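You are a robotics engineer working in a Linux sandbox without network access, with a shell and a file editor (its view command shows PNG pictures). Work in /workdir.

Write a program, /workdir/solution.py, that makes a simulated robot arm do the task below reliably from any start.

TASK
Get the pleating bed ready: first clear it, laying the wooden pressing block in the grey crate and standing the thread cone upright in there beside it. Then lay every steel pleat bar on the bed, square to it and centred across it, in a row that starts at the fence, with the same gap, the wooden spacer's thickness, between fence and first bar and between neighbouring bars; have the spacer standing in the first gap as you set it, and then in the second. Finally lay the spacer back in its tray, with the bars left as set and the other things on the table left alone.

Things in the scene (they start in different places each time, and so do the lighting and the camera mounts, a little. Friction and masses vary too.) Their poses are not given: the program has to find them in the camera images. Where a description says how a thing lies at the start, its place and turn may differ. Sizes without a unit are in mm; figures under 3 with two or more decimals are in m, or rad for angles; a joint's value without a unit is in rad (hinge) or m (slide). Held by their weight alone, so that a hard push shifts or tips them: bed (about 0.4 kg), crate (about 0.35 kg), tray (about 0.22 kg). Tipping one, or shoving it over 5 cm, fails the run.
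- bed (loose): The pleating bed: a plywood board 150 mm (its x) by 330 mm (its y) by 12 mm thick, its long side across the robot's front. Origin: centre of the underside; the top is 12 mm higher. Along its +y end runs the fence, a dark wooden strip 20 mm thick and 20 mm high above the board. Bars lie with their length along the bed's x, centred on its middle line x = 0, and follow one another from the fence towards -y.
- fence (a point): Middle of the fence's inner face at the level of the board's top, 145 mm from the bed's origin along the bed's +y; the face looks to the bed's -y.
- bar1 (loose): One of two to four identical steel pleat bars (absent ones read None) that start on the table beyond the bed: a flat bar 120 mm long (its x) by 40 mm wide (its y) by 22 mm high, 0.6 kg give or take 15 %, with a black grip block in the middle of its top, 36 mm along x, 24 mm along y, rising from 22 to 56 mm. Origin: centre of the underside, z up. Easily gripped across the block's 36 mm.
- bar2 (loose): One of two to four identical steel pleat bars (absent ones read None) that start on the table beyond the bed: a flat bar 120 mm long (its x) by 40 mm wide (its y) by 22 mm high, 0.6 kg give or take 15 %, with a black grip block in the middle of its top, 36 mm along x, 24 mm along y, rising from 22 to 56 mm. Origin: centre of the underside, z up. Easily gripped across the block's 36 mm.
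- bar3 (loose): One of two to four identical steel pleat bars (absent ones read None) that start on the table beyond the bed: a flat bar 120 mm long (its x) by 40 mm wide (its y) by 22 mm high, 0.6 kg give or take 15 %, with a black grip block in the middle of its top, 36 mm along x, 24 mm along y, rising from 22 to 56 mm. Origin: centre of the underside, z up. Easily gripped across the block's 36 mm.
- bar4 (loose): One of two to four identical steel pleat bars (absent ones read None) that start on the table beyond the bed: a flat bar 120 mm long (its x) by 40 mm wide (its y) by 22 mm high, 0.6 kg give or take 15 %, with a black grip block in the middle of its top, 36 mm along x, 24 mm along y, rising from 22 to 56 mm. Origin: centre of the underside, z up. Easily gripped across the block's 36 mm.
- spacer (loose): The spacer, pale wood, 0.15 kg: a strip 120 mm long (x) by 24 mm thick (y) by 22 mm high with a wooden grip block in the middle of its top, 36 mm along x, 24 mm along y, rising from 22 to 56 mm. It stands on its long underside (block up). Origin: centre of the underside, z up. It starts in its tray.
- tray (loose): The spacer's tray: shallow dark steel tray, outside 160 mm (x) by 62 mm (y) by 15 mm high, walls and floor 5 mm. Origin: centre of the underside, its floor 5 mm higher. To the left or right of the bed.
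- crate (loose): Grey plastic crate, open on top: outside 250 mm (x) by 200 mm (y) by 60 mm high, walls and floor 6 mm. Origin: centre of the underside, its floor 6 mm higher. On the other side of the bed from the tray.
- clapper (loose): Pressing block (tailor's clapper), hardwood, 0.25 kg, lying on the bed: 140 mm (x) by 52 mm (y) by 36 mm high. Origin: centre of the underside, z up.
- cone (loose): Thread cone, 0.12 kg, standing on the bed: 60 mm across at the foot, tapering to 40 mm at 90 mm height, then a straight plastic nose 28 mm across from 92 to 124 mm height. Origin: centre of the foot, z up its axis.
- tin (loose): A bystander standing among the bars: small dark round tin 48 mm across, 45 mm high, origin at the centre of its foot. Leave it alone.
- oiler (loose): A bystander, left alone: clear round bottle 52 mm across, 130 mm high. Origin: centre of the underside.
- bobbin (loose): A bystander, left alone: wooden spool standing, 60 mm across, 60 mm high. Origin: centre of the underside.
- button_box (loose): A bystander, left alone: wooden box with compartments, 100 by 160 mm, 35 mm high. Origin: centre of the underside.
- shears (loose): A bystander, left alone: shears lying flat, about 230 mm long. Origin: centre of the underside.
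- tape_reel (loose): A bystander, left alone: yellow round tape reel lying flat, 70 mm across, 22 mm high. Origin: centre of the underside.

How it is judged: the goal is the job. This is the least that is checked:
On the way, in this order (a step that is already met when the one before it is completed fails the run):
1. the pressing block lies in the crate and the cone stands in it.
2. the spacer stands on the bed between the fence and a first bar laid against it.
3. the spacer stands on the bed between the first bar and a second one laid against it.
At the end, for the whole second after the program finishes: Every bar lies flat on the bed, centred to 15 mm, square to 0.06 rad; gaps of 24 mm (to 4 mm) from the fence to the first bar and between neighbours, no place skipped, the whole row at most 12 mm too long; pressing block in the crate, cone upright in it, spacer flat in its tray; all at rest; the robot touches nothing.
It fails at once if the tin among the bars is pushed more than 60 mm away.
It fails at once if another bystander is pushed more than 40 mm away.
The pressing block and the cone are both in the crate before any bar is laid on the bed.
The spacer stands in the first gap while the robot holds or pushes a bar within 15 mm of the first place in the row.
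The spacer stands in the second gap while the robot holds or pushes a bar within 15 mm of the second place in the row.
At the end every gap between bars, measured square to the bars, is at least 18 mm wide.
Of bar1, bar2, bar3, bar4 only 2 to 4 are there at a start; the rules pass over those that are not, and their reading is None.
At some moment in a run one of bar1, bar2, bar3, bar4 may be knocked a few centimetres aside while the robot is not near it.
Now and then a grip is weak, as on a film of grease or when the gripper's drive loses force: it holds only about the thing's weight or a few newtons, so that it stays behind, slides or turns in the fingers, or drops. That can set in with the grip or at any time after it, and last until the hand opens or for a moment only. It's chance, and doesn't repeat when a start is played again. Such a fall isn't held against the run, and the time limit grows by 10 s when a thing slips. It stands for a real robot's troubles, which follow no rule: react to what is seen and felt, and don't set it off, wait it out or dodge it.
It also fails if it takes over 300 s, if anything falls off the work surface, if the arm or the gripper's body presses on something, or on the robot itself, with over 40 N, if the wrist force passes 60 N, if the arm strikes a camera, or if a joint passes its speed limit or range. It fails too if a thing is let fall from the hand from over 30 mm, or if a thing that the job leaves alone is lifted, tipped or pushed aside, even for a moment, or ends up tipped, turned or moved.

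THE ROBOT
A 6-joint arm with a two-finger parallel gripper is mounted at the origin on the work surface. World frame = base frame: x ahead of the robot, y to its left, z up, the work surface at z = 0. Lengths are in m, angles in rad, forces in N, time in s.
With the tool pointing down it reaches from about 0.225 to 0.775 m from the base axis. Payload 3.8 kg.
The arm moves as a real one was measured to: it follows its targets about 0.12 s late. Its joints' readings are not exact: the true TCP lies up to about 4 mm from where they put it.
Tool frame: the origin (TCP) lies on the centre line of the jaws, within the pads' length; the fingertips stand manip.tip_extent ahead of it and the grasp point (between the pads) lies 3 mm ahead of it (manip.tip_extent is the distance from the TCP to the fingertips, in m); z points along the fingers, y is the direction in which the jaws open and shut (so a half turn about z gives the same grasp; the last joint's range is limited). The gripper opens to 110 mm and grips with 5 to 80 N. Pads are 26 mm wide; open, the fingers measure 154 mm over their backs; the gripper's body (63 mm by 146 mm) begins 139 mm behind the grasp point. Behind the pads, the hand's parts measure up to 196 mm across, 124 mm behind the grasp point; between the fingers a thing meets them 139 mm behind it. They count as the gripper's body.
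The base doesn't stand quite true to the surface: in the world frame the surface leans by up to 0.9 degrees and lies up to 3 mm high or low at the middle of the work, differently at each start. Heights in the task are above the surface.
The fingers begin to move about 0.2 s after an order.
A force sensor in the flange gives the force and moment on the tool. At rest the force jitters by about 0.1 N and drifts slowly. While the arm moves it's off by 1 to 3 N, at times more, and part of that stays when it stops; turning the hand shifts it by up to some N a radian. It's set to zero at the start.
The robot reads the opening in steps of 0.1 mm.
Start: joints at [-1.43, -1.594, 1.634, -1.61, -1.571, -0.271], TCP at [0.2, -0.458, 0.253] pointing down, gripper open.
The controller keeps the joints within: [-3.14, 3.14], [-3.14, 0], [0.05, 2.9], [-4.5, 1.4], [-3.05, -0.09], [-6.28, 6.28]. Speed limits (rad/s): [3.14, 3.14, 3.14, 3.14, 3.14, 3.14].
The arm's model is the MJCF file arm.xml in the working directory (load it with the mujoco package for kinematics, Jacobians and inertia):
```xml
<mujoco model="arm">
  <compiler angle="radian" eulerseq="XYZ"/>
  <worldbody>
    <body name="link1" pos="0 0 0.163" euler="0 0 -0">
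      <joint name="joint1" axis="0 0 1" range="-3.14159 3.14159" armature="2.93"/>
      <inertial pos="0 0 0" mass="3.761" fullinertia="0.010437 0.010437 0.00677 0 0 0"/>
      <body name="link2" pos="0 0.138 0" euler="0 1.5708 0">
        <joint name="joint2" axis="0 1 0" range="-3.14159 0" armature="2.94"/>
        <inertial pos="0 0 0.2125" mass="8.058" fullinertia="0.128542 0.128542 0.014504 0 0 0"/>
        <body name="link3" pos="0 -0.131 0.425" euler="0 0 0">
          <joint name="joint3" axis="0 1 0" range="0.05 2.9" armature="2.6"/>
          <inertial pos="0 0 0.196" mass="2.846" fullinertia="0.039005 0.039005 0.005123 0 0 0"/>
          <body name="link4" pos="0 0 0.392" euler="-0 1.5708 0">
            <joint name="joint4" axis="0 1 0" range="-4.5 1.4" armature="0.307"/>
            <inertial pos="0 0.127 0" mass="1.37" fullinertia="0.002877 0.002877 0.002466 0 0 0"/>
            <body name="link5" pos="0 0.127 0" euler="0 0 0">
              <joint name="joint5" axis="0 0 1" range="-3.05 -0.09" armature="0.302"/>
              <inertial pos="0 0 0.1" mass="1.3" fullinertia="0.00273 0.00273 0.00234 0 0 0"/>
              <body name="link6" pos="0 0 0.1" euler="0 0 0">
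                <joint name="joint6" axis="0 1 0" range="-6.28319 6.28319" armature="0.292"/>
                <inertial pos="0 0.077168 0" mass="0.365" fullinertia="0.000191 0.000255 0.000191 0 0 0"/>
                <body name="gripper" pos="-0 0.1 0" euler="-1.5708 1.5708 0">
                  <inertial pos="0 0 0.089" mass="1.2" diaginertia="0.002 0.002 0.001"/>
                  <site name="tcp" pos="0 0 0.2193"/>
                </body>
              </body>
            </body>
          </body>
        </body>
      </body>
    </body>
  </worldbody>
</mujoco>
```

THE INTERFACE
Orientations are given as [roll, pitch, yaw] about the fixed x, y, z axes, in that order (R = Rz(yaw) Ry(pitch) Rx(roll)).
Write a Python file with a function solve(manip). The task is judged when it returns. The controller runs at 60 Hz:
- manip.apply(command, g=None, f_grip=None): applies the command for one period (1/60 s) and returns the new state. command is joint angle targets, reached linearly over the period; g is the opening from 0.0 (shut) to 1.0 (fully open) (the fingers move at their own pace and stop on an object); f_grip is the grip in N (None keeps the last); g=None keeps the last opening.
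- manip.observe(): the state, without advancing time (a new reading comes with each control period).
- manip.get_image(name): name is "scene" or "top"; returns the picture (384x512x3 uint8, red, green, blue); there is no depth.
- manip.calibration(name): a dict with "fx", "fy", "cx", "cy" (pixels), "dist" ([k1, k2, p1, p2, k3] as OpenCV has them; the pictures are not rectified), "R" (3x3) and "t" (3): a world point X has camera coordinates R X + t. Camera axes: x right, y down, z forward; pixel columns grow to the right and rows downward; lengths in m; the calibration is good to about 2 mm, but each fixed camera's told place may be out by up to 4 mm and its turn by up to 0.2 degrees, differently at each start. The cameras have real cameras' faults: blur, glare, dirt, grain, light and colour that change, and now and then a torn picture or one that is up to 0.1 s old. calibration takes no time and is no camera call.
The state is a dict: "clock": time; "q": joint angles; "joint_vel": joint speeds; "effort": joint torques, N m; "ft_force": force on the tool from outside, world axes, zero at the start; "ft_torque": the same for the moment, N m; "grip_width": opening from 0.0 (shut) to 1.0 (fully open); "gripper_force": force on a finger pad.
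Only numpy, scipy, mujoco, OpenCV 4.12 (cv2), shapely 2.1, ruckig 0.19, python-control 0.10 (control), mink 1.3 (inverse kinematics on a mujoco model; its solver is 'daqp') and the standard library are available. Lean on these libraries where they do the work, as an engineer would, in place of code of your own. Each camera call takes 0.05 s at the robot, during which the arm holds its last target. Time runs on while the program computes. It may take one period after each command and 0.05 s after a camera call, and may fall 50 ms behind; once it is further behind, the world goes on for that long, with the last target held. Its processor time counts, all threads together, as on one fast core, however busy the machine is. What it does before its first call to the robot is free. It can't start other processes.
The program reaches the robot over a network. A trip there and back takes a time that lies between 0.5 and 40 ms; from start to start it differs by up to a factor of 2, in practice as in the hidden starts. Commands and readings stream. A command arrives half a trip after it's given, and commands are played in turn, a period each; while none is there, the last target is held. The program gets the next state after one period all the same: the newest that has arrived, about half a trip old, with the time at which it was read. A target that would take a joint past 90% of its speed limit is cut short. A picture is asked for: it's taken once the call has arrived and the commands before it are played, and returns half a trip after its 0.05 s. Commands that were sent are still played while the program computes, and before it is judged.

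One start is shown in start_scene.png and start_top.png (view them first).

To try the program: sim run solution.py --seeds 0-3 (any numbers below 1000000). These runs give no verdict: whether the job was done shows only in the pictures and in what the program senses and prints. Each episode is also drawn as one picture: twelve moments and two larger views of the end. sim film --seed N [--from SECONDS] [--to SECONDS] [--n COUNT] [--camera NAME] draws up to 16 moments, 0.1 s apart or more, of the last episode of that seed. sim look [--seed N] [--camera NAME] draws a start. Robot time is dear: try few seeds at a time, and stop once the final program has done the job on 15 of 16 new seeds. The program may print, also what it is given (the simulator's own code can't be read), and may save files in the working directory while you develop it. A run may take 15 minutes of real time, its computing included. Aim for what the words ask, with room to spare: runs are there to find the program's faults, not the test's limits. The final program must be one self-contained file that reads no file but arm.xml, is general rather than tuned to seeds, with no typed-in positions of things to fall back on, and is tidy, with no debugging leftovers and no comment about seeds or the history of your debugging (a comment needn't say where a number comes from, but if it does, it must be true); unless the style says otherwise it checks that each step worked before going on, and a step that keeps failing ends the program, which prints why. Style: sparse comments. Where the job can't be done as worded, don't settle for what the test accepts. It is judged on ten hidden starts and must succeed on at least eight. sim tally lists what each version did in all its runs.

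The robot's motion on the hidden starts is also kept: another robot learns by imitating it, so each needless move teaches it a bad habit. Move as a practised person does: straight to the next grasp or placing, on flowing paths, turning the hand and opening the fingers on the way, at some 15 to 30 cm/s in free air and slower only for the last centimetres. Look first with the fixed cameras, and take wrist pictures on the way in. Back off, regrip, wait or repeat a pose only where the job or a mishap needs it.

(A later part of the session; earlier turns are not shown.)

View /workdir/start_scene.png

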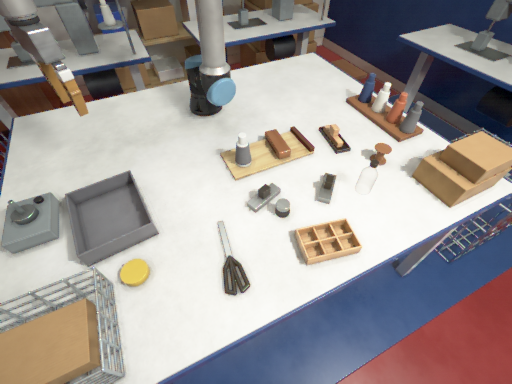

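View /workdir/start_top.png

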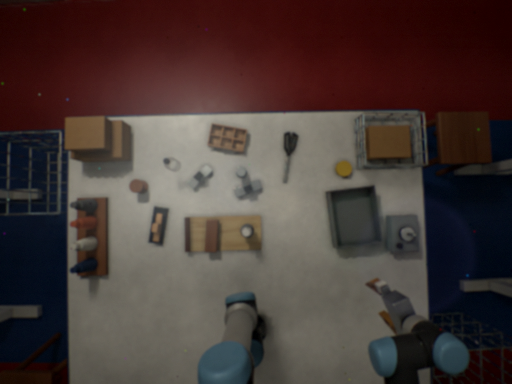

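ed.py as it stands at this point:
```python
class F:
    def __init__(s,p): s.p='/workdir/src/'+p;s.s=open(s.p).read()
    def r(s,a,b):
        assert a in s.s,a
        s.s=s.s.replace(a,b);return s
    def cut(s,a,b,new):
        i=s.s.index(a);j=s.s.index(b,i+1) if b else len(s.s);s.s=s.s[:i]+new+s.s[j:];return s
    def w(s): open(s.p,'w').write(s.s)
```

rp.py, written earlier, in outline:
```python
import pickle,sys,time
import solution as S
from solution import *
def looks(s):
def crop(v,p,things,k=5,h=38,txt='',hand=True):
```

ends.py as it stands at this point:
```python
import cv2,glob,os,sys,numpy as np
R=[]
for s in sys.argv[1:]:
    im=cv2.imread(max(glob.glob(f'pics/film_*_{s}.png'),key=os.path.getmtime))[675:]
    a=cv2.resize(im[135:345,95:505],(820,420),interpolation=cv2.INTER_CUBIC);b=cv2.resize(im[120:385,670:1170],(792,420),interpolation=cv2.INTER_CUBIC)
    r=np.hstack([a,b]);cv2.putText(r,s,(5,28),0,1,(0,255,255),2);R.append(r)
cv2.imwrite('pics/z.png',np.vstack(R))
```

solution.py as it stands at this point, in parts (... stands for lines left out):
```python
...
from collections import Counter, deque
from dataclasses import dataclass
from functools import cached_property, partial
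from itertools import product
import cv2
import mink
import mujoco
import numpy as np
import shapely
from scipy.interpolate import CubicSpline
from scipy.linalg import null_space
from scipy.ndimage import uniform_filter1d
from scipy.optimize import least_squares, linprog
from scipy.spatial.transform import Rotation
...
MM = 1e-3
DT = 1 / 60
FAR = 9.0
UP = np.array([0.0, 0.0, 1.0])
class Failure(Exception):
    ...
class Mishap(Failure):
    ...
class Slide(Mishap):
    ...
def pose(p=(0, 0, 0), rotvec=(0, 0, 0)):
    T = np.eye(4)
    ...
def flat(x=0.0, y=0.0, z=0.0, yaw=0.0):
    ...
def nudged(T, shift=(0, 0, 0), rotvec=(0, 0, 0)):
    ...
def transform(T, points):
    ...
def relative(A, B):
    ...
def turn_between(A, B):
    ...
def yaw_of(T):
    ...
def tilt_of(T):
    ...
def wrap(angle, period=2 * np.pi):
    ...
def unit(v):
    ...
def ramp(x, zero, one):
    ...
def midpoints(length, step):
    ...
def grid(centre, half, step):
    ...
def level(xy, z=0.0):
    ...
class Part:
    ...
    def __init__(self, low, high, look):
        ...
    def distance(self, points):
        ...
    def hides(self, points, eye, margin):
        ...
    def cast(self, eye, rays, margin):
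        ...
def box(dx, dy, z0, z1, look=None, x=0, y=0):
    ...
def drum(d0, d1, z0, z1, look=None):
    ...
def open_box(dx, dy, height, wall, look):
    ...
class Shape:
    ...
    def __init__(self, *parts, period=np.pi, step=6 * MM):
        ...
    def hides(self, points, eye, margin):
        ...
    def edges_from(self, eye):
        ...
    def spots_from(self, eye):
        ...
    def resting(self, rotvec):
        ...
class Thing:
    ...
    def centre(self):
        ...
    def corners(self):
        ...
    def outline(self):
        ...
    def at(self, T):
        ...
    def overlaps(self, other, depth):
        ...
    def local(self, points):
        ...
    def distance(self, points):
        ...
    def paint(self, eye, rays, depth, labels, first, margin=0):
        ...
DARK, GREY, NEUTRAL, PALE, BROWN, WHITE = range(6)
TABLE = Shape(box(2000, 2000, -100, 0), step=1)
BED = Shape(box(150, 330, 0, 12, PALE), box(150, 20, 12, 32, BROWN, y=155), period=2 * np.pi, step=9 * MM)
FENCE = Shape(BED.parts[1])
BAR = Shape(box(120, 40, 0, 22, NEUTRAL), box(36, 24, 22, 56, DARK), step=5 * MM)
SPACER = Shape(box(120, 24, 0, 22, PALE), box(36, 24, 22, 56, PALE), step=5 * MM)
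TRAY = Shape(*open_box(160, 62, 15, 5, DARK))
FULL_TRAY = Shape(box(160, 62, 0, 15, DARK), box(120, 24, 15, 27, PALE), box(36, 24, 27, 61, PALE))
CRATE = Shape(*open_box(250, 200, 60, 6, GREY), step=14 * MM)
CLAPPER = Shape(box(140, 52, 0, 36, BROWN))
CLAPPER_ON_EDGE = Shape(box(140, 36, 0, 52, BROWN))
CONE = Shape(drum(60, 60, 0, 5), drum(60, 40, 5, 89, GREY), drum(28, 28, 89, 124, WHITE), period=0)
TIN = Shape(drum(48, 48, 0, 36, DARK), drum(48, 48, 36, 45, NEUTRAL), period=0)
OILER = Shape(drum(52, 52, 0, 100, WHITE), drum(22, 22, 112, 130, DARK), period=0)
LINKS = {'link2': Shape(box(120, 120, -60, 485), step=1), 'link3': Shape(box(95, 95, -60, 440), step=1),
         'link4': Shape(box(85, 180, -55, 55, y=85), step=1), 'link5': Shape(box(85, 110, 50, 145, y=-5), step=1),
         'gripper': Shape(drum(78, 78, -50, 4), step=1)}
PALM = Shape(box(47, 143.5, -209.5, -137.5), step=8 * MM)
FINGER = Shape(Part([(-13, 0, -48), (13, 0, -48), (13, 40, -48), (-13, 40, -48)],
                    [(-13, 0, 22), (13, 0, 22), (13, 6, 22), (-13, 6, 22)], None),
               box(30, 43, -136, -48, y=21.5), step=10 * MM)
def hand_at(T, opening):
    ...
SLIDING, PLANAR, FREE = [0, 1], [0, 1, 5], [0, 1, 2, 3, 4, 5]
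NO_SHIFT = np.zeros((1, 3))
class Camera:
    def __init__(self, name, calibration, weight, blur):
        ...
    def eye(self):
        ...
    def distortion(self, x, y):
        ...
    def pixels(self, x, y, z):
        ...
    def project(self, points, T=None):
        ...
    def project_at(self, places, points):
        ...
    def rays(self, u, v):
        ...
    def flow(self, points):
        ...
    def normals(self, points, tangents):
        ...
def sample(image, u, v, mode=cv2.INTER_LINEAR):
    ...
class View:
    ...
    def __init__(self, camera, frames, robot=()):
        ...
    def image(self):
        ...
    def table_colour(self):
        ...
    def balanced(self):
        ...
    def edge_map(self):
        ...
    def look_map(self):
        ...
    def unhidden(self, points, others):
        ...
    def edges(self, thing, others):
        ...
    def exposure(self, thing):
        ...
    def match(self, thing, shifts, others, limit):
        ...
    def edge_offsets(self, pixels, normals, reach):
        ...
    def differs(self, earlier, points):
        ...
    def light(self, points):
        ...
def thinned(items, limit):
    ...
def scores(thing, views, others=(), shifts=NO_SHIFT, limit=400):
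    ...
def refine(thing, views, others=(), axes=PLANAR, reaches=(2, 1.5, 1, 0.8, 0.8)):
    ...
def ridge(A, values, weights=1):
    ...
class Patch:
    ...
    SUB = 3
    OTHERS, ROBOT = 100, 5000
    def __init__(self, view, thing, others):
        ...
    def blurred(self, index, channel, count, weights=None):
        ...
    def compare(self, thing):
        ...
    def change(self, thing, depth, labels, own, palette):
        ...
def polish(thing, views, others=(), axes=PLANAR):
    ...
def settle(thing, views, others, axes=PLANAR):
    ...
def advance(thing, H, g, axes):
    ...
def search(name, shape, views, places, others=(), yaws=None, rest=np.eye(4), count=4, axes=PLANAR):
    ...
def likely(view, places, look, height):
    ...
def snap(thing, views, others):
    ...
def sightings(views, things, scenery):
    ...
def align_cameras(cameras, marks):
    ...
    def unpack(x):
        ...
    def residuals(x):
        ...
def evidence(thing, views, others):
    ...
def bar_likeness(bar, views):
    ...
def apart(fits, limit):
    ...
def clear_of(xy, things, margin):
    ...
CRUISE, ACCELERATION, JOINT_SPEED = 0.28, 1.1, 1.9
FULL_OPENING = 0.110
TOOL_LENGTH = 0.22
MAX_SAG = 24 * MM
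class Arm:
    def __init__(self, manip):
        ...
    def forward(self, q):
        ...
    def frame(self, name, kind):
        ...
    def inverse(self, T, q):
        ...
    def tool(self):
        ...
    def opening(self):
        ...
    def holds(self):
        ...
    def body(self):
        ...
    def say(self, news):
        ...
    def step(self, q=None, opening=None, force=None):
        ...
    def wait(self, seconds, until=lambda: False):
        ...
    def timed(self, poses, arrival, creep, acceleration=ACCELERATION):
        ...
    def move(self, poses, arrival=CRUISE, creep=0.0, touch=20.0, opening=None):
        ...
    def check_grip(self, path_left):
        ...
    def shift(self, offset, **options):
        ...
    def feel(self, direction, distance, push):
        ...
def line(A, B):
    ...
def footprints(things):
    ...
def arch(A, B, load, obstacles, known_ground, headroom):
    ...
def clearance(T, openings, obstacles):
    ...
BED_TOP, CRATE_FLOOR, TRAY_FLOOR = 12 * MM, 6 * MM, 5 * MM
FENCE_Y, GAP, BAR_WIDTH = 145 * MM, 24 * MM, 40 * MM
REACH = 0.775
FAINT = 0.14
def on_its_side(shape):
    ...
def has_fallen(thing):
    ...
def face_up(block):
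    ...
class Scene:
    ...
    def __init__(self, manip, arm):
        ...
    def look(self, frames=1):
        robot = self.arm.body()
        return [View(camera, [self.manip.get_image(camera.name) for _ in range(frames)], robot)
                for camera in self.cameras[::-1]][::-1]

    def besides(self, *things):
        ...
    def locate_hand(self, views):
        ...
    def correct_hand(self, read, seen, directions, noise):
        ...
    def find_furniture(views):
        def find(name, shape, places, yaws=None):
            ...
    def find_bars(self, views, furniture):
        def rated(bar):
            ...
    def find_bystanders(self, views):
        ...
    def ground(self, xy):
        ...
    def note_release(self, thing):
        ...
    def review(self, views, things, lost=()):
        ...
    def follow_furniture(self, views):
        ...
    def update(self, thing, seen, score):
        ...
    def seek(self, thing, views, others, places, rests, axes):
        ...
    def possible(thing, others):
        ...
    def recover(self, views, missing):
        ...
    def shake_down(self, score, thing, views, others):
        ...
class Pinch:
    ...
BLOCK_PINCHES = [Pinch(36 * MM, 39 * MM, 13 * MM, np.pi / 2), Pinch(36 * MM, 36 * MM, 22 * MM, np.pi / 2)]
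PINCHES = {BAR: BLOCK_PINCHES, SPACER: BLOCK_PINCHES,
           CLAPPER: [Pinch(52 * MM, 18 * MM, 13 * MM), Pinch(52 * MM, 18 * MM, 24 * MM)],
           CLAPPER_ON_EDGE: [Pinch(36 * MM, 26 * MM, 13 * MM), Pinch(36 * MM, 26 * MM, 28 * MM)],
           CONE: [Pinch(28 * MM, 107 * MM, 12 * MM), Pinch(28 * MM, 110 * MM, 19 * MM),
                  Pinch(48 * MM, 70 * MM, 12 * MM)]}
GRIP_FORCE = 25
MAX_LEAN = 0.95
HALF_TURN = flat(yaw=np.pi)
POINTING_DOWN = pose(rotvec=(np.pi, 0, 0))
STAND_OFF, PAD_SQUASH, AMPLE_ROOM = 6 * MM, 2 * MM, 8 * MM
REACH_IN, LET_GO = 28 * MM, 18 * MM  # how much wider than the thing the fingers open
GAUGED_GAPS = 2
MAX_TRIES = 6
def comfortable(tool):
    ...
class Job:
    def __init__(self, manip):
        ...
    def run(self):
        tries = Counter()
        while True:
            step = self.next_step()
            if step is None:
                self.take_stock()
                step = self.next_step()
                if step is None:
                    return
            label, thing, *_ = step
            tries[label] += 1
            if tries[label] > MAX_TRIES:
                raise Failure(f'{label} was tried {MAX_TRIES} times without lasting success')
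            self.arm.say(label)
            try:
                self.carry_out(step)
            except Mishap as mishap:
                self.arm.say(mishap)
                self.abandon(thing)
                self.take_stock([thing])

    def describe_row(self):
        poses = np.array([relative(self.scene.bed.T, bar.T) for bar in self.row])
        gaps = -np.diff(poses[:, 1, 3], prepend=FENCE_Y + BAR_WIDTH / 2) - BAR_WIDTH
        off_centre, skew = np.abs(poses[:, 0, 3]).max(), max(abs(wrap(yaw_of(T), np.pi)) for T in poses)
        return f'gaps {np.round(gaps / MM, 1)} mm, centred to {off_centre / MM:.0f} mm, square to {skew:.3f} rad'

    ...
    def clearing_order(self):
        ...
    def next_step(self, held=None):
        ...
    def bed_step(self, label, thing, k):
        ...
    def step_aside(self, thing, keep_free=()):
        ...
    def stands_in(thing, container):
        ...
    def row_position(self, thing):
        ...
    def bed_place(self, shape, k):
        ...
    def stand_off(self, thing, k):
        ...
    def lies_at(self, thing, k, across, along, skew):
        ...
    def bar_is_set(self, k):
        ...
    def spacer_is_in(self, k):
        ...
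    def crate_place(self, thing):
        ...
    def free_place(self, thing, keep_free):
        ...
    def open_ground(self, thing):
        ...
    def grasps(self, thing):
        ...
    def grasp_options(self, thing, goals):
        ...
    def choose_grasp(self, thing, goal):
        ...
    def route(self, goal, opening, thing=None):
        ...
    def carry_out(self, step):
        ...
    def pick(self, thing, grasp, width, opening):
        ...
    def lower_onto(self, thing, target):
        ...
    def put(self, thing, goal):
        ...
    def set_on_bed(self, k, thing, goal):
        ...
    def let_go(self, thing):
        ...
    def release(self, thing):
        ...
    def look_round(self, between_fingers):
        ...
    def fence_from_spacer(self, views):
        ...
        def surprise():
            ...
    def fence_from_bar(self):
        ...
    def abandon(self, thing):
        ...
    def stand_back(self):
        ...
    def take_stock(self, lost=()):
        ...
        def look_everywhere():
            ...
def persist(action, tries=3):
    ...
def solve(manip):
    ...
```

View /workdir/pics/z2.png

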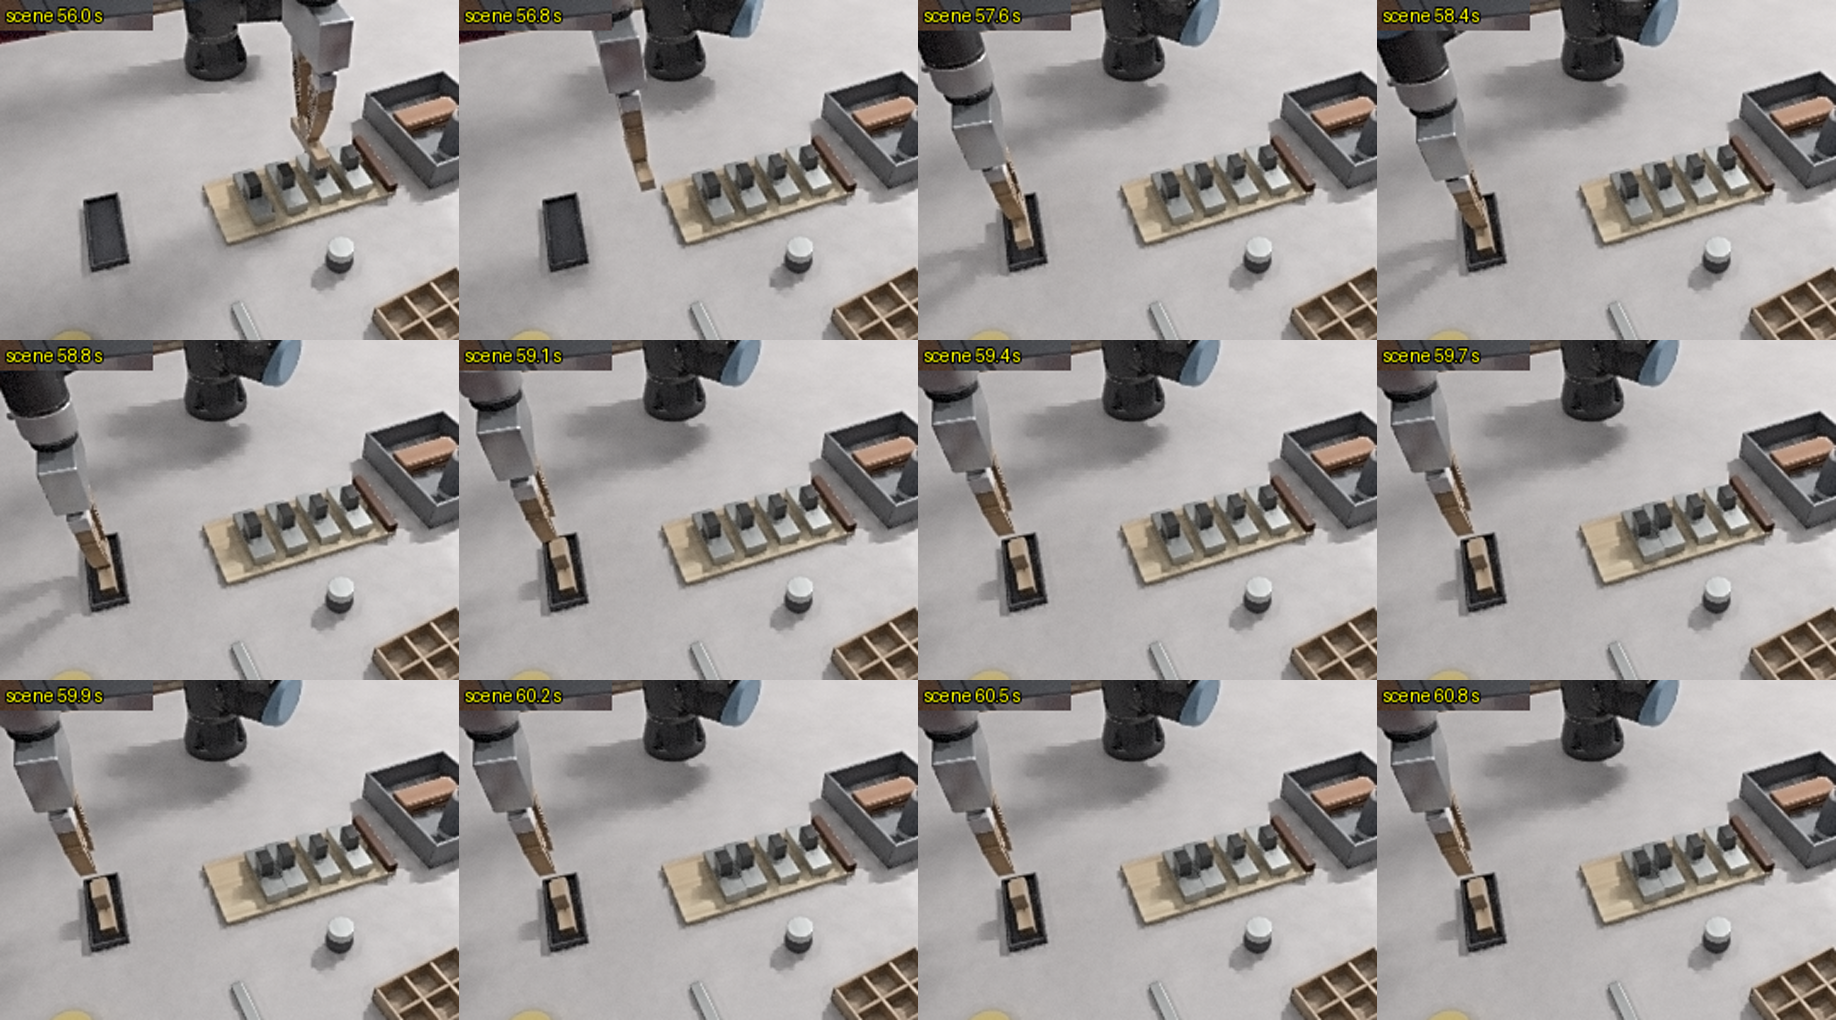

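```bash
cd /workdir && export OMP_NUM_THREADS=1 OPENBLAS_NUM_THREADS=1; python - <<'E'
from ed import F
(F('d_job.py')
.cut('''        while True:
            step = self.next_step()''','            label, thing, *_ = step','''        while step := self.next_step() or self.inspect():
''')
.r('''    def describe_row(self):''','''    def inspect(self):
        """Look the finished job over, again if a bar is still moving; returns any step that is left to do."""
        for _ in range(MAX_TRIES):
            self.take_stock()
            step = self.next_step()
            if step or self.scene.bars_at_rest():
                return step
        raise Failure("the bars can't be seen to be at rest")

    def describe_row(self):''')
.r('''        return [View(camera, [self.manip.get_image(camera.name) for _ in range(frames)], robot)
                for camera in self.cameras[::-1]][::-1]
''','''        self.last_views = [View(camera, [self.manip.get_image(camera.name) for _ in range(frames)], robot)
                           for camera in self.cameras[::-1]][::-1]
        return self.last_views

    def bars_at_rest(self):
        def bar_scores(view):
            return np.array([scores(bar, [view], self.besides(bar))[0] for bar in self.bars])

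        last = self.last_views[0]
        least = 0.7 * bar_scores(last)
        return np.all(bar_scores(View(last.camera, [self.manip.get_image(last.camera.name)], last.robot)) >= least)
''').w())
E
cat src/[a-d]_*.py > solution.py; cat > t32.py <<'E'
from rp import *
for s in(0,20,22,25,29,37,100,101,102,103,106,107,108,109,202):
    L=list(looks(s));(_,a,V,T),(_,_,V2,_)=L[-2:];T=L[-1][3]
    sc=Scene.__new__(Scene);sc.things=T;sc.bars=[t for t in T if t.shape is BAR];sc.last_views=V;o=[]
    for f in V2[0].frames+([[l for l in L if 42<l[0]<43][0][2][0].frames[0]] if s==202 else []):
        sc.manip=type('M',(),{'get_image':lambda _,n:f})();o.append(bool(sc.bars_at_rest()))
    print(s,o,end='; ')
E
python t32.py; echo; python dry.py 4; awk 'length>120' solution.py; md5sum solution.py;  sim run solution.py --seeds 606,700-702 | tee -a finallog | grep -v drawn; python ends.py 606 700 701 702
```

View /workdir/pics/z.png

```text
0 [True, True, True]; 20 [True, True, True]; 22 [True, True, True]; 25 [True, True, True]; 29 [True, True, True]; 37 [True, True, True]; 100 [True, True, True]; 101 [True, True, True]; 102 [True, True, True]; 103 [True, True, True]; 106 [True, True, True]; 107 [True, True, True]; 108 [True, True, True]; 109 [True, True, True]; 202 [True, True, True, False]; 
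0 n=4 steps 9 cpu 5.9 T 40.5 qd 1.75 v 0.28 q3min 1.30
1 n=2 steps 7 cpu 5.3 T 30.8 qd 1.90 v 0.28 q3min 1.20
2 n=3 steps 8 cpu 5.6 T 38.6 qd 1.72 v 0.28 q3min 1.22
3 n=4 steps 9 cpu 5.7 T 39.3 qd 0.86 v 0.28 q3min 1.28
f9431f6612fd04c7369e26b50a884b4d  solution.py
seed 606: ran (58.14 s, 4.23 s of it while the program computed)
  peaks (forces smoothed over 0.04 s; joint_speed as a share of its limit): {'wrist_N': 10.74, 'joint_speed': 0.49}
  printed:
      4.1 s: putting the pressing block in the crate
     10.3 s: putting the cone in the crate
     15.1 s: standing the spacer in gap 1
     23.6 s: setting bar 1
     28.8 s: standing the spacer in gap 2
     33.0 s: setting bar 2
     38.7 s: setting bar 3
     43.7 s: setting bar 4
     48.8 s: laying the spacer in its tray
     51.4 s: it slid in the fingers
    The pleating bed is ready. As the cameras see it: gaps [23.1 24.  24.6 22.8] mm, centred to 1 mm, square to 0.019 rad.
seed 700: ran (67.56 s, 4.11 s of it while the program computed)
  peaks (forces smoothed over 0.04 s; joint_speed as a share of its limit): {'wrist_N': 11.85, 'joint_speed': 0.5}
  printed:
      3.7 s: putting the pressing block in the crate
      9.9 s: putting the cone in the crate
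     14.6 s: standing the spacer in gap 1
     24.1 s: setting bar 1
     30.7 s: standing the spacer in gap 2
     34.7 s: setting bar 2
     41.3 s: laying the spacer in its tray
     44.2 s: it slid in the fingers
     49.6 s: a bar has moved
     49.8 s: standing the spacer in gap 2
     55.7 s: setting bar 2
     60.1 s: laying the spacer in its tray
    The pleating bed is ready. As the cameras see it: gaps [23.9 24. ] mm, centred to 1 mm, square to 0.004 rad.
seed 701: ran (70.9 s, 4.83 s of it while the program computed)
  peaks (forces smoothed over 0.04 s; joint_speed as a share of its limit): {'wrist_N': 14.7, 'joint_speed': 0.5}
  printed:
      3.5 s: putting the pressing block in the crate
      7.1 s: it slid in the fingers
     11.8 s: putting the cone in the crate
     18.6 s: standing the spacer in gap 1
     27.2 s: setting bar 1
     32.4 s: standing the spacer in gap 2
     36.4 s: setting bar 2
     40.4 s: it slid in the fingers
     44.5 s: setting bar 3
     47.0 s: a bar has moved
     50.2 s: moving a bar out of the way
     54.2 s: standing the spacer in gap 1
     58.7 s: setting bar 1
     64.2 s: laying the spacer in its tray
    The pleating bed is ready. As the cameras see it: gaps [24.  21.8 25.9] mm, centred to 1 mm, square to 0.023 rad.
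seed 702: ran (50.57 s, 3.57 s of it while the program computed)
  peaks (forces smoothed over 0.04 s; joint_speed as a share of its limit): {'wrist_N': 11.62, 'joint_speed': 0.58}
  printed:
      3.3 s: putting the pressing block in the crate
      9.7 s: putting the cone in the crate
     15.8 s: standing the spacer in gap 1
     25.1 s: setting bar 1
     30.9 s: standing the spacer in gap 2
     35.0 s: setting bar 2
     37.4 s: it slipped out of the fingers
     38.9 s: setting bar 2
     43.5 s: laying the spacer in its tray
    The pleating bed is ready. As the cameras see it: gaps [22.5 24.1] mm, centred to 1 mm, square to 0.019 rad.
4 run
```

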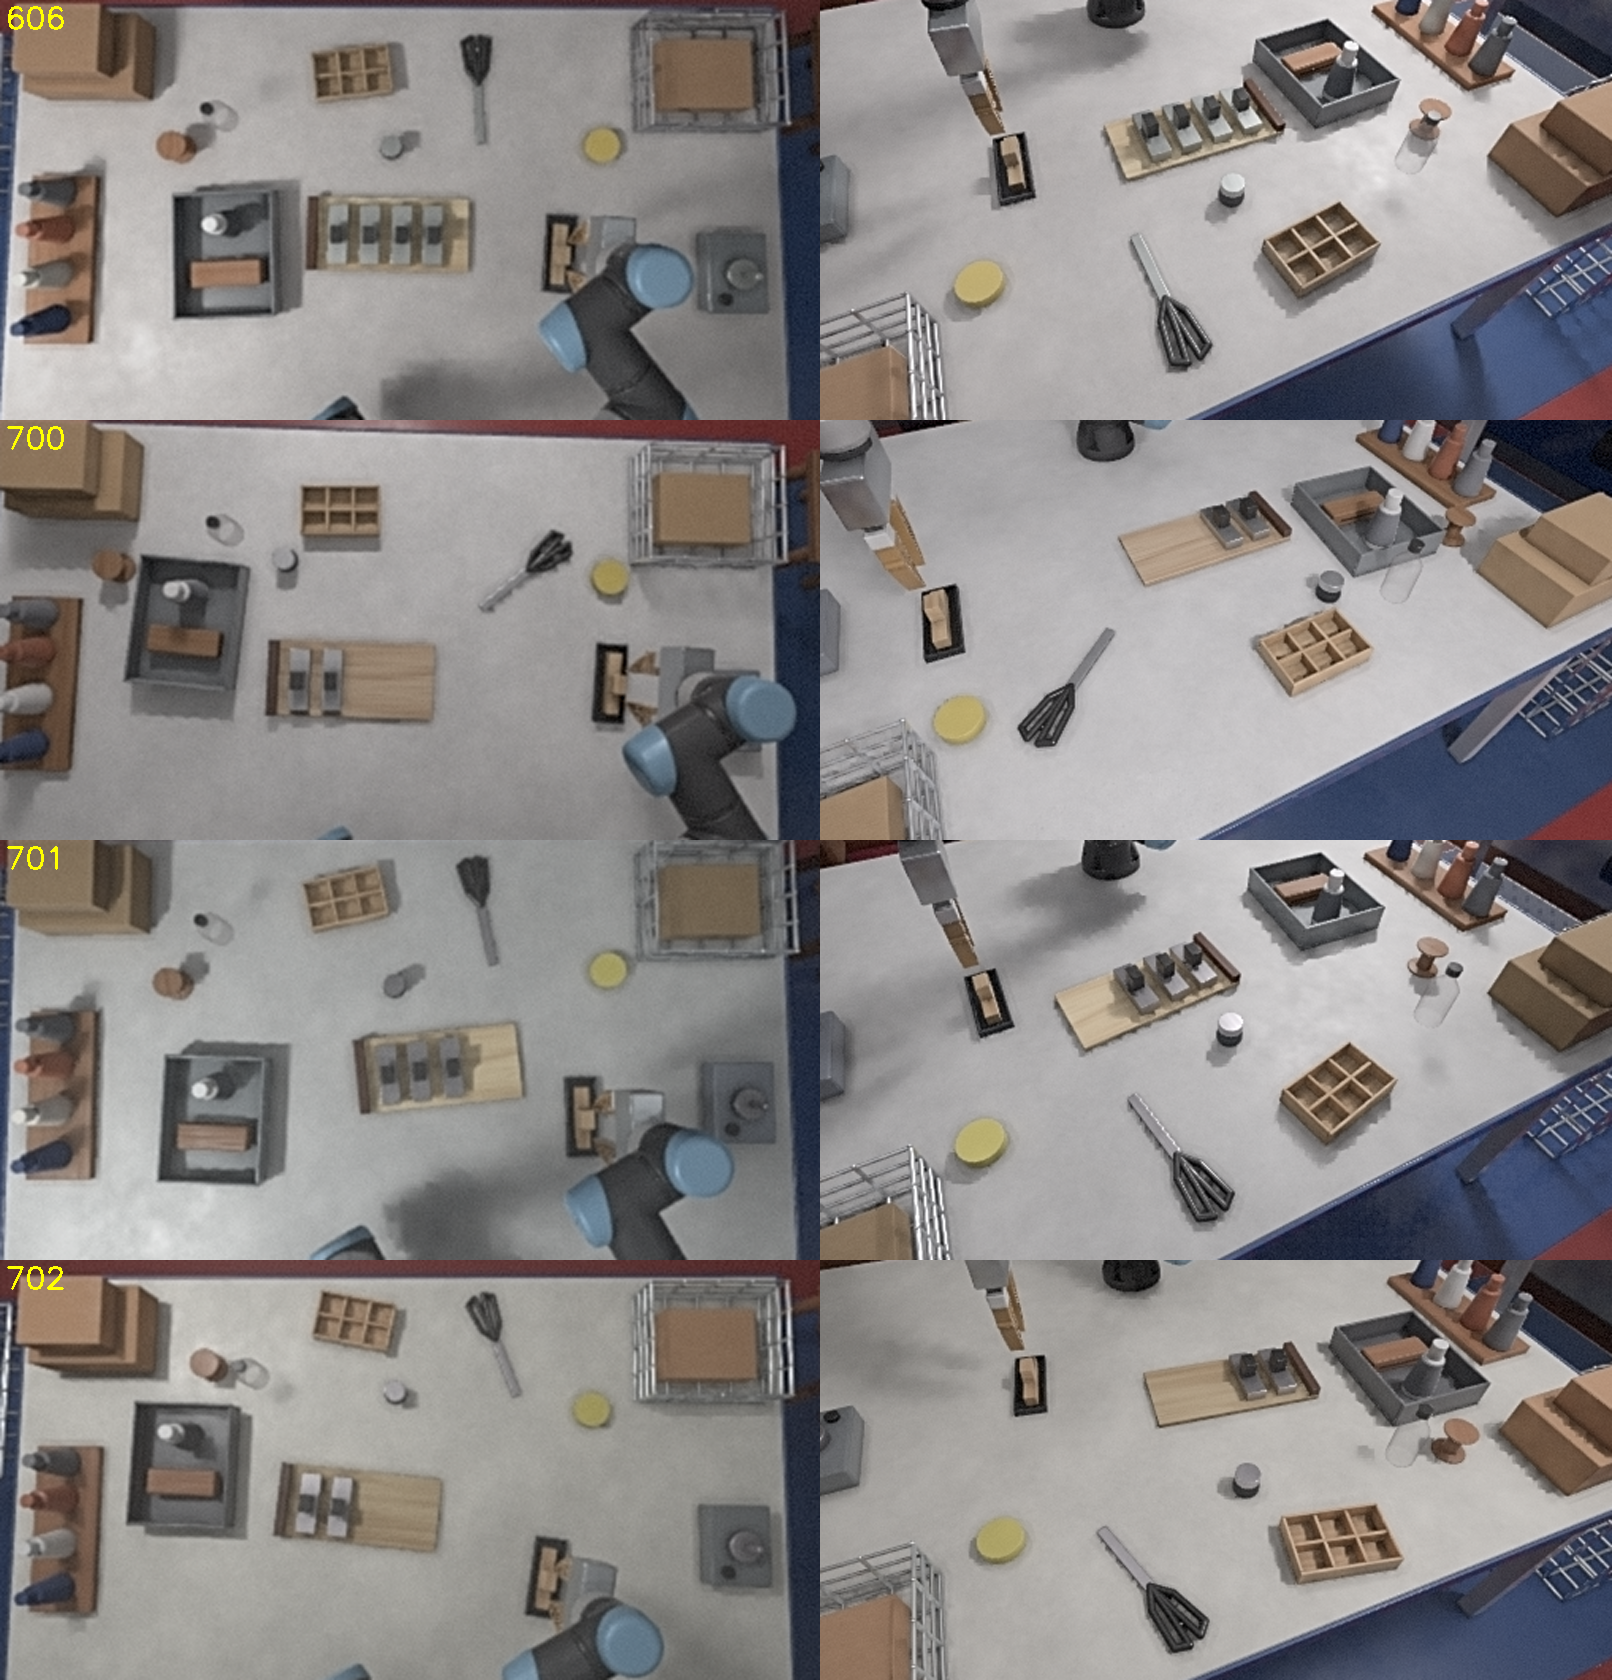

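```bash
cd /workdir && sim run solution.py --seeds 703-706 | tee -a finallog | grep -v drawn; python ends.py 703 704 705 706
```

View /workdir/pics/z.png

```text
seed 703: ran (57.52 s, 4.13 s of it while the program computed)
  peaks (forces smoothed over 0.04 s; joint_speed as a share of its limit): {'wrist_N': 12.83, 'joint_speed': 0.42}
  printed:
      3.7 s: putting the pressing block in the crate
     10.2 s: putting the cone in the crate
     17.3 s: standing the spacer in gap 1
     26.2 s: setting bar 1
     31.3 s: standing the spacer in gap 2
     35.3 s: setting bar 2
     40.5 s: setting bar 3
     45.2 s: setting bar 4
     50.4 s: laying the spacer in its tray
    The pleating bed is ready. As the cameras see it: gaps [22.4 23.4 22.8 23.6] mm, centred to 2 mm, square to 0.009 rad.
seed 704: ran (45.51 s, 4.02 s of it while the program computed)
  peaks (forces smoothed over 0.04 s; joint_speed as a share of its limit): {'wrist_N': 13.03, 'joint_speed': 0.56}
  printed:
      3.8 s: putting the pressing block in the crate
     10.1 s: putting the cone in the crate
     16.8 s: standing the spacer in gap 1
     25.2 s: setting bar 1
     30.4 s: a bar has moved
     30.6 s: standing the spacer in gap 2
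     34.4 s: setting bar 2
     39.3 s: laying the spacer in its tray
    The pleating bed is ready. As the cameras see it: gaps [23.3 23.7] mm, centred to 2 mm, square to 0.005 rad.
seed 705: ran (49.36 s, 3.89 s of it while the program computed)
  peaks (forces smoothed over 0.04 s; joint_speed as a share of its limit): {'wrist_N': 11.86, 'joint_speed': 0.54}
  printed:
      3.5 s: putting the pressing block in the crate
     10.0 s: putting the cone in the crate
     14.5 s: standing the spacer in gap 1
     21.9 s: setting bar 1
     27.4 s: standing the spacer in gap 2
     31.5 s: setting bar 2
     37.6 s: setting bar 3
     42.7 s: laying the spacer in its tray
    The pleating bed is ready. As the cameras see it: gaps [23.8 23.6 23.3] mm, centred to 1 mm, square to 0.005 rad.
seed 706: ran (44.97 s, 3.67 s of it while the program computed)
  peaks (forces smoothed over 0.04 s; joint_speed as a share of its limit): {'wrist_N': 11.24, 'joint_speed': 0.53}
  printed:
      3.5 s: putting the pressing block in the crate
     10.6 s: putting the cone in the crate
     16.1 s: standing the spacer in gap 1
     23.5 s: setting bar 1
     28.5 s: a bar has moved
     28.5 s: standing the spacer in gap 2
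     32.6 s: setting bar 2
     38.9 s: laying the spacer in its tray
    The pleating bed is ready. As the cameras see it: gaps [22.6 24.2] mm, centred to 1 mm, square to 0.010 rad.
4 run
```

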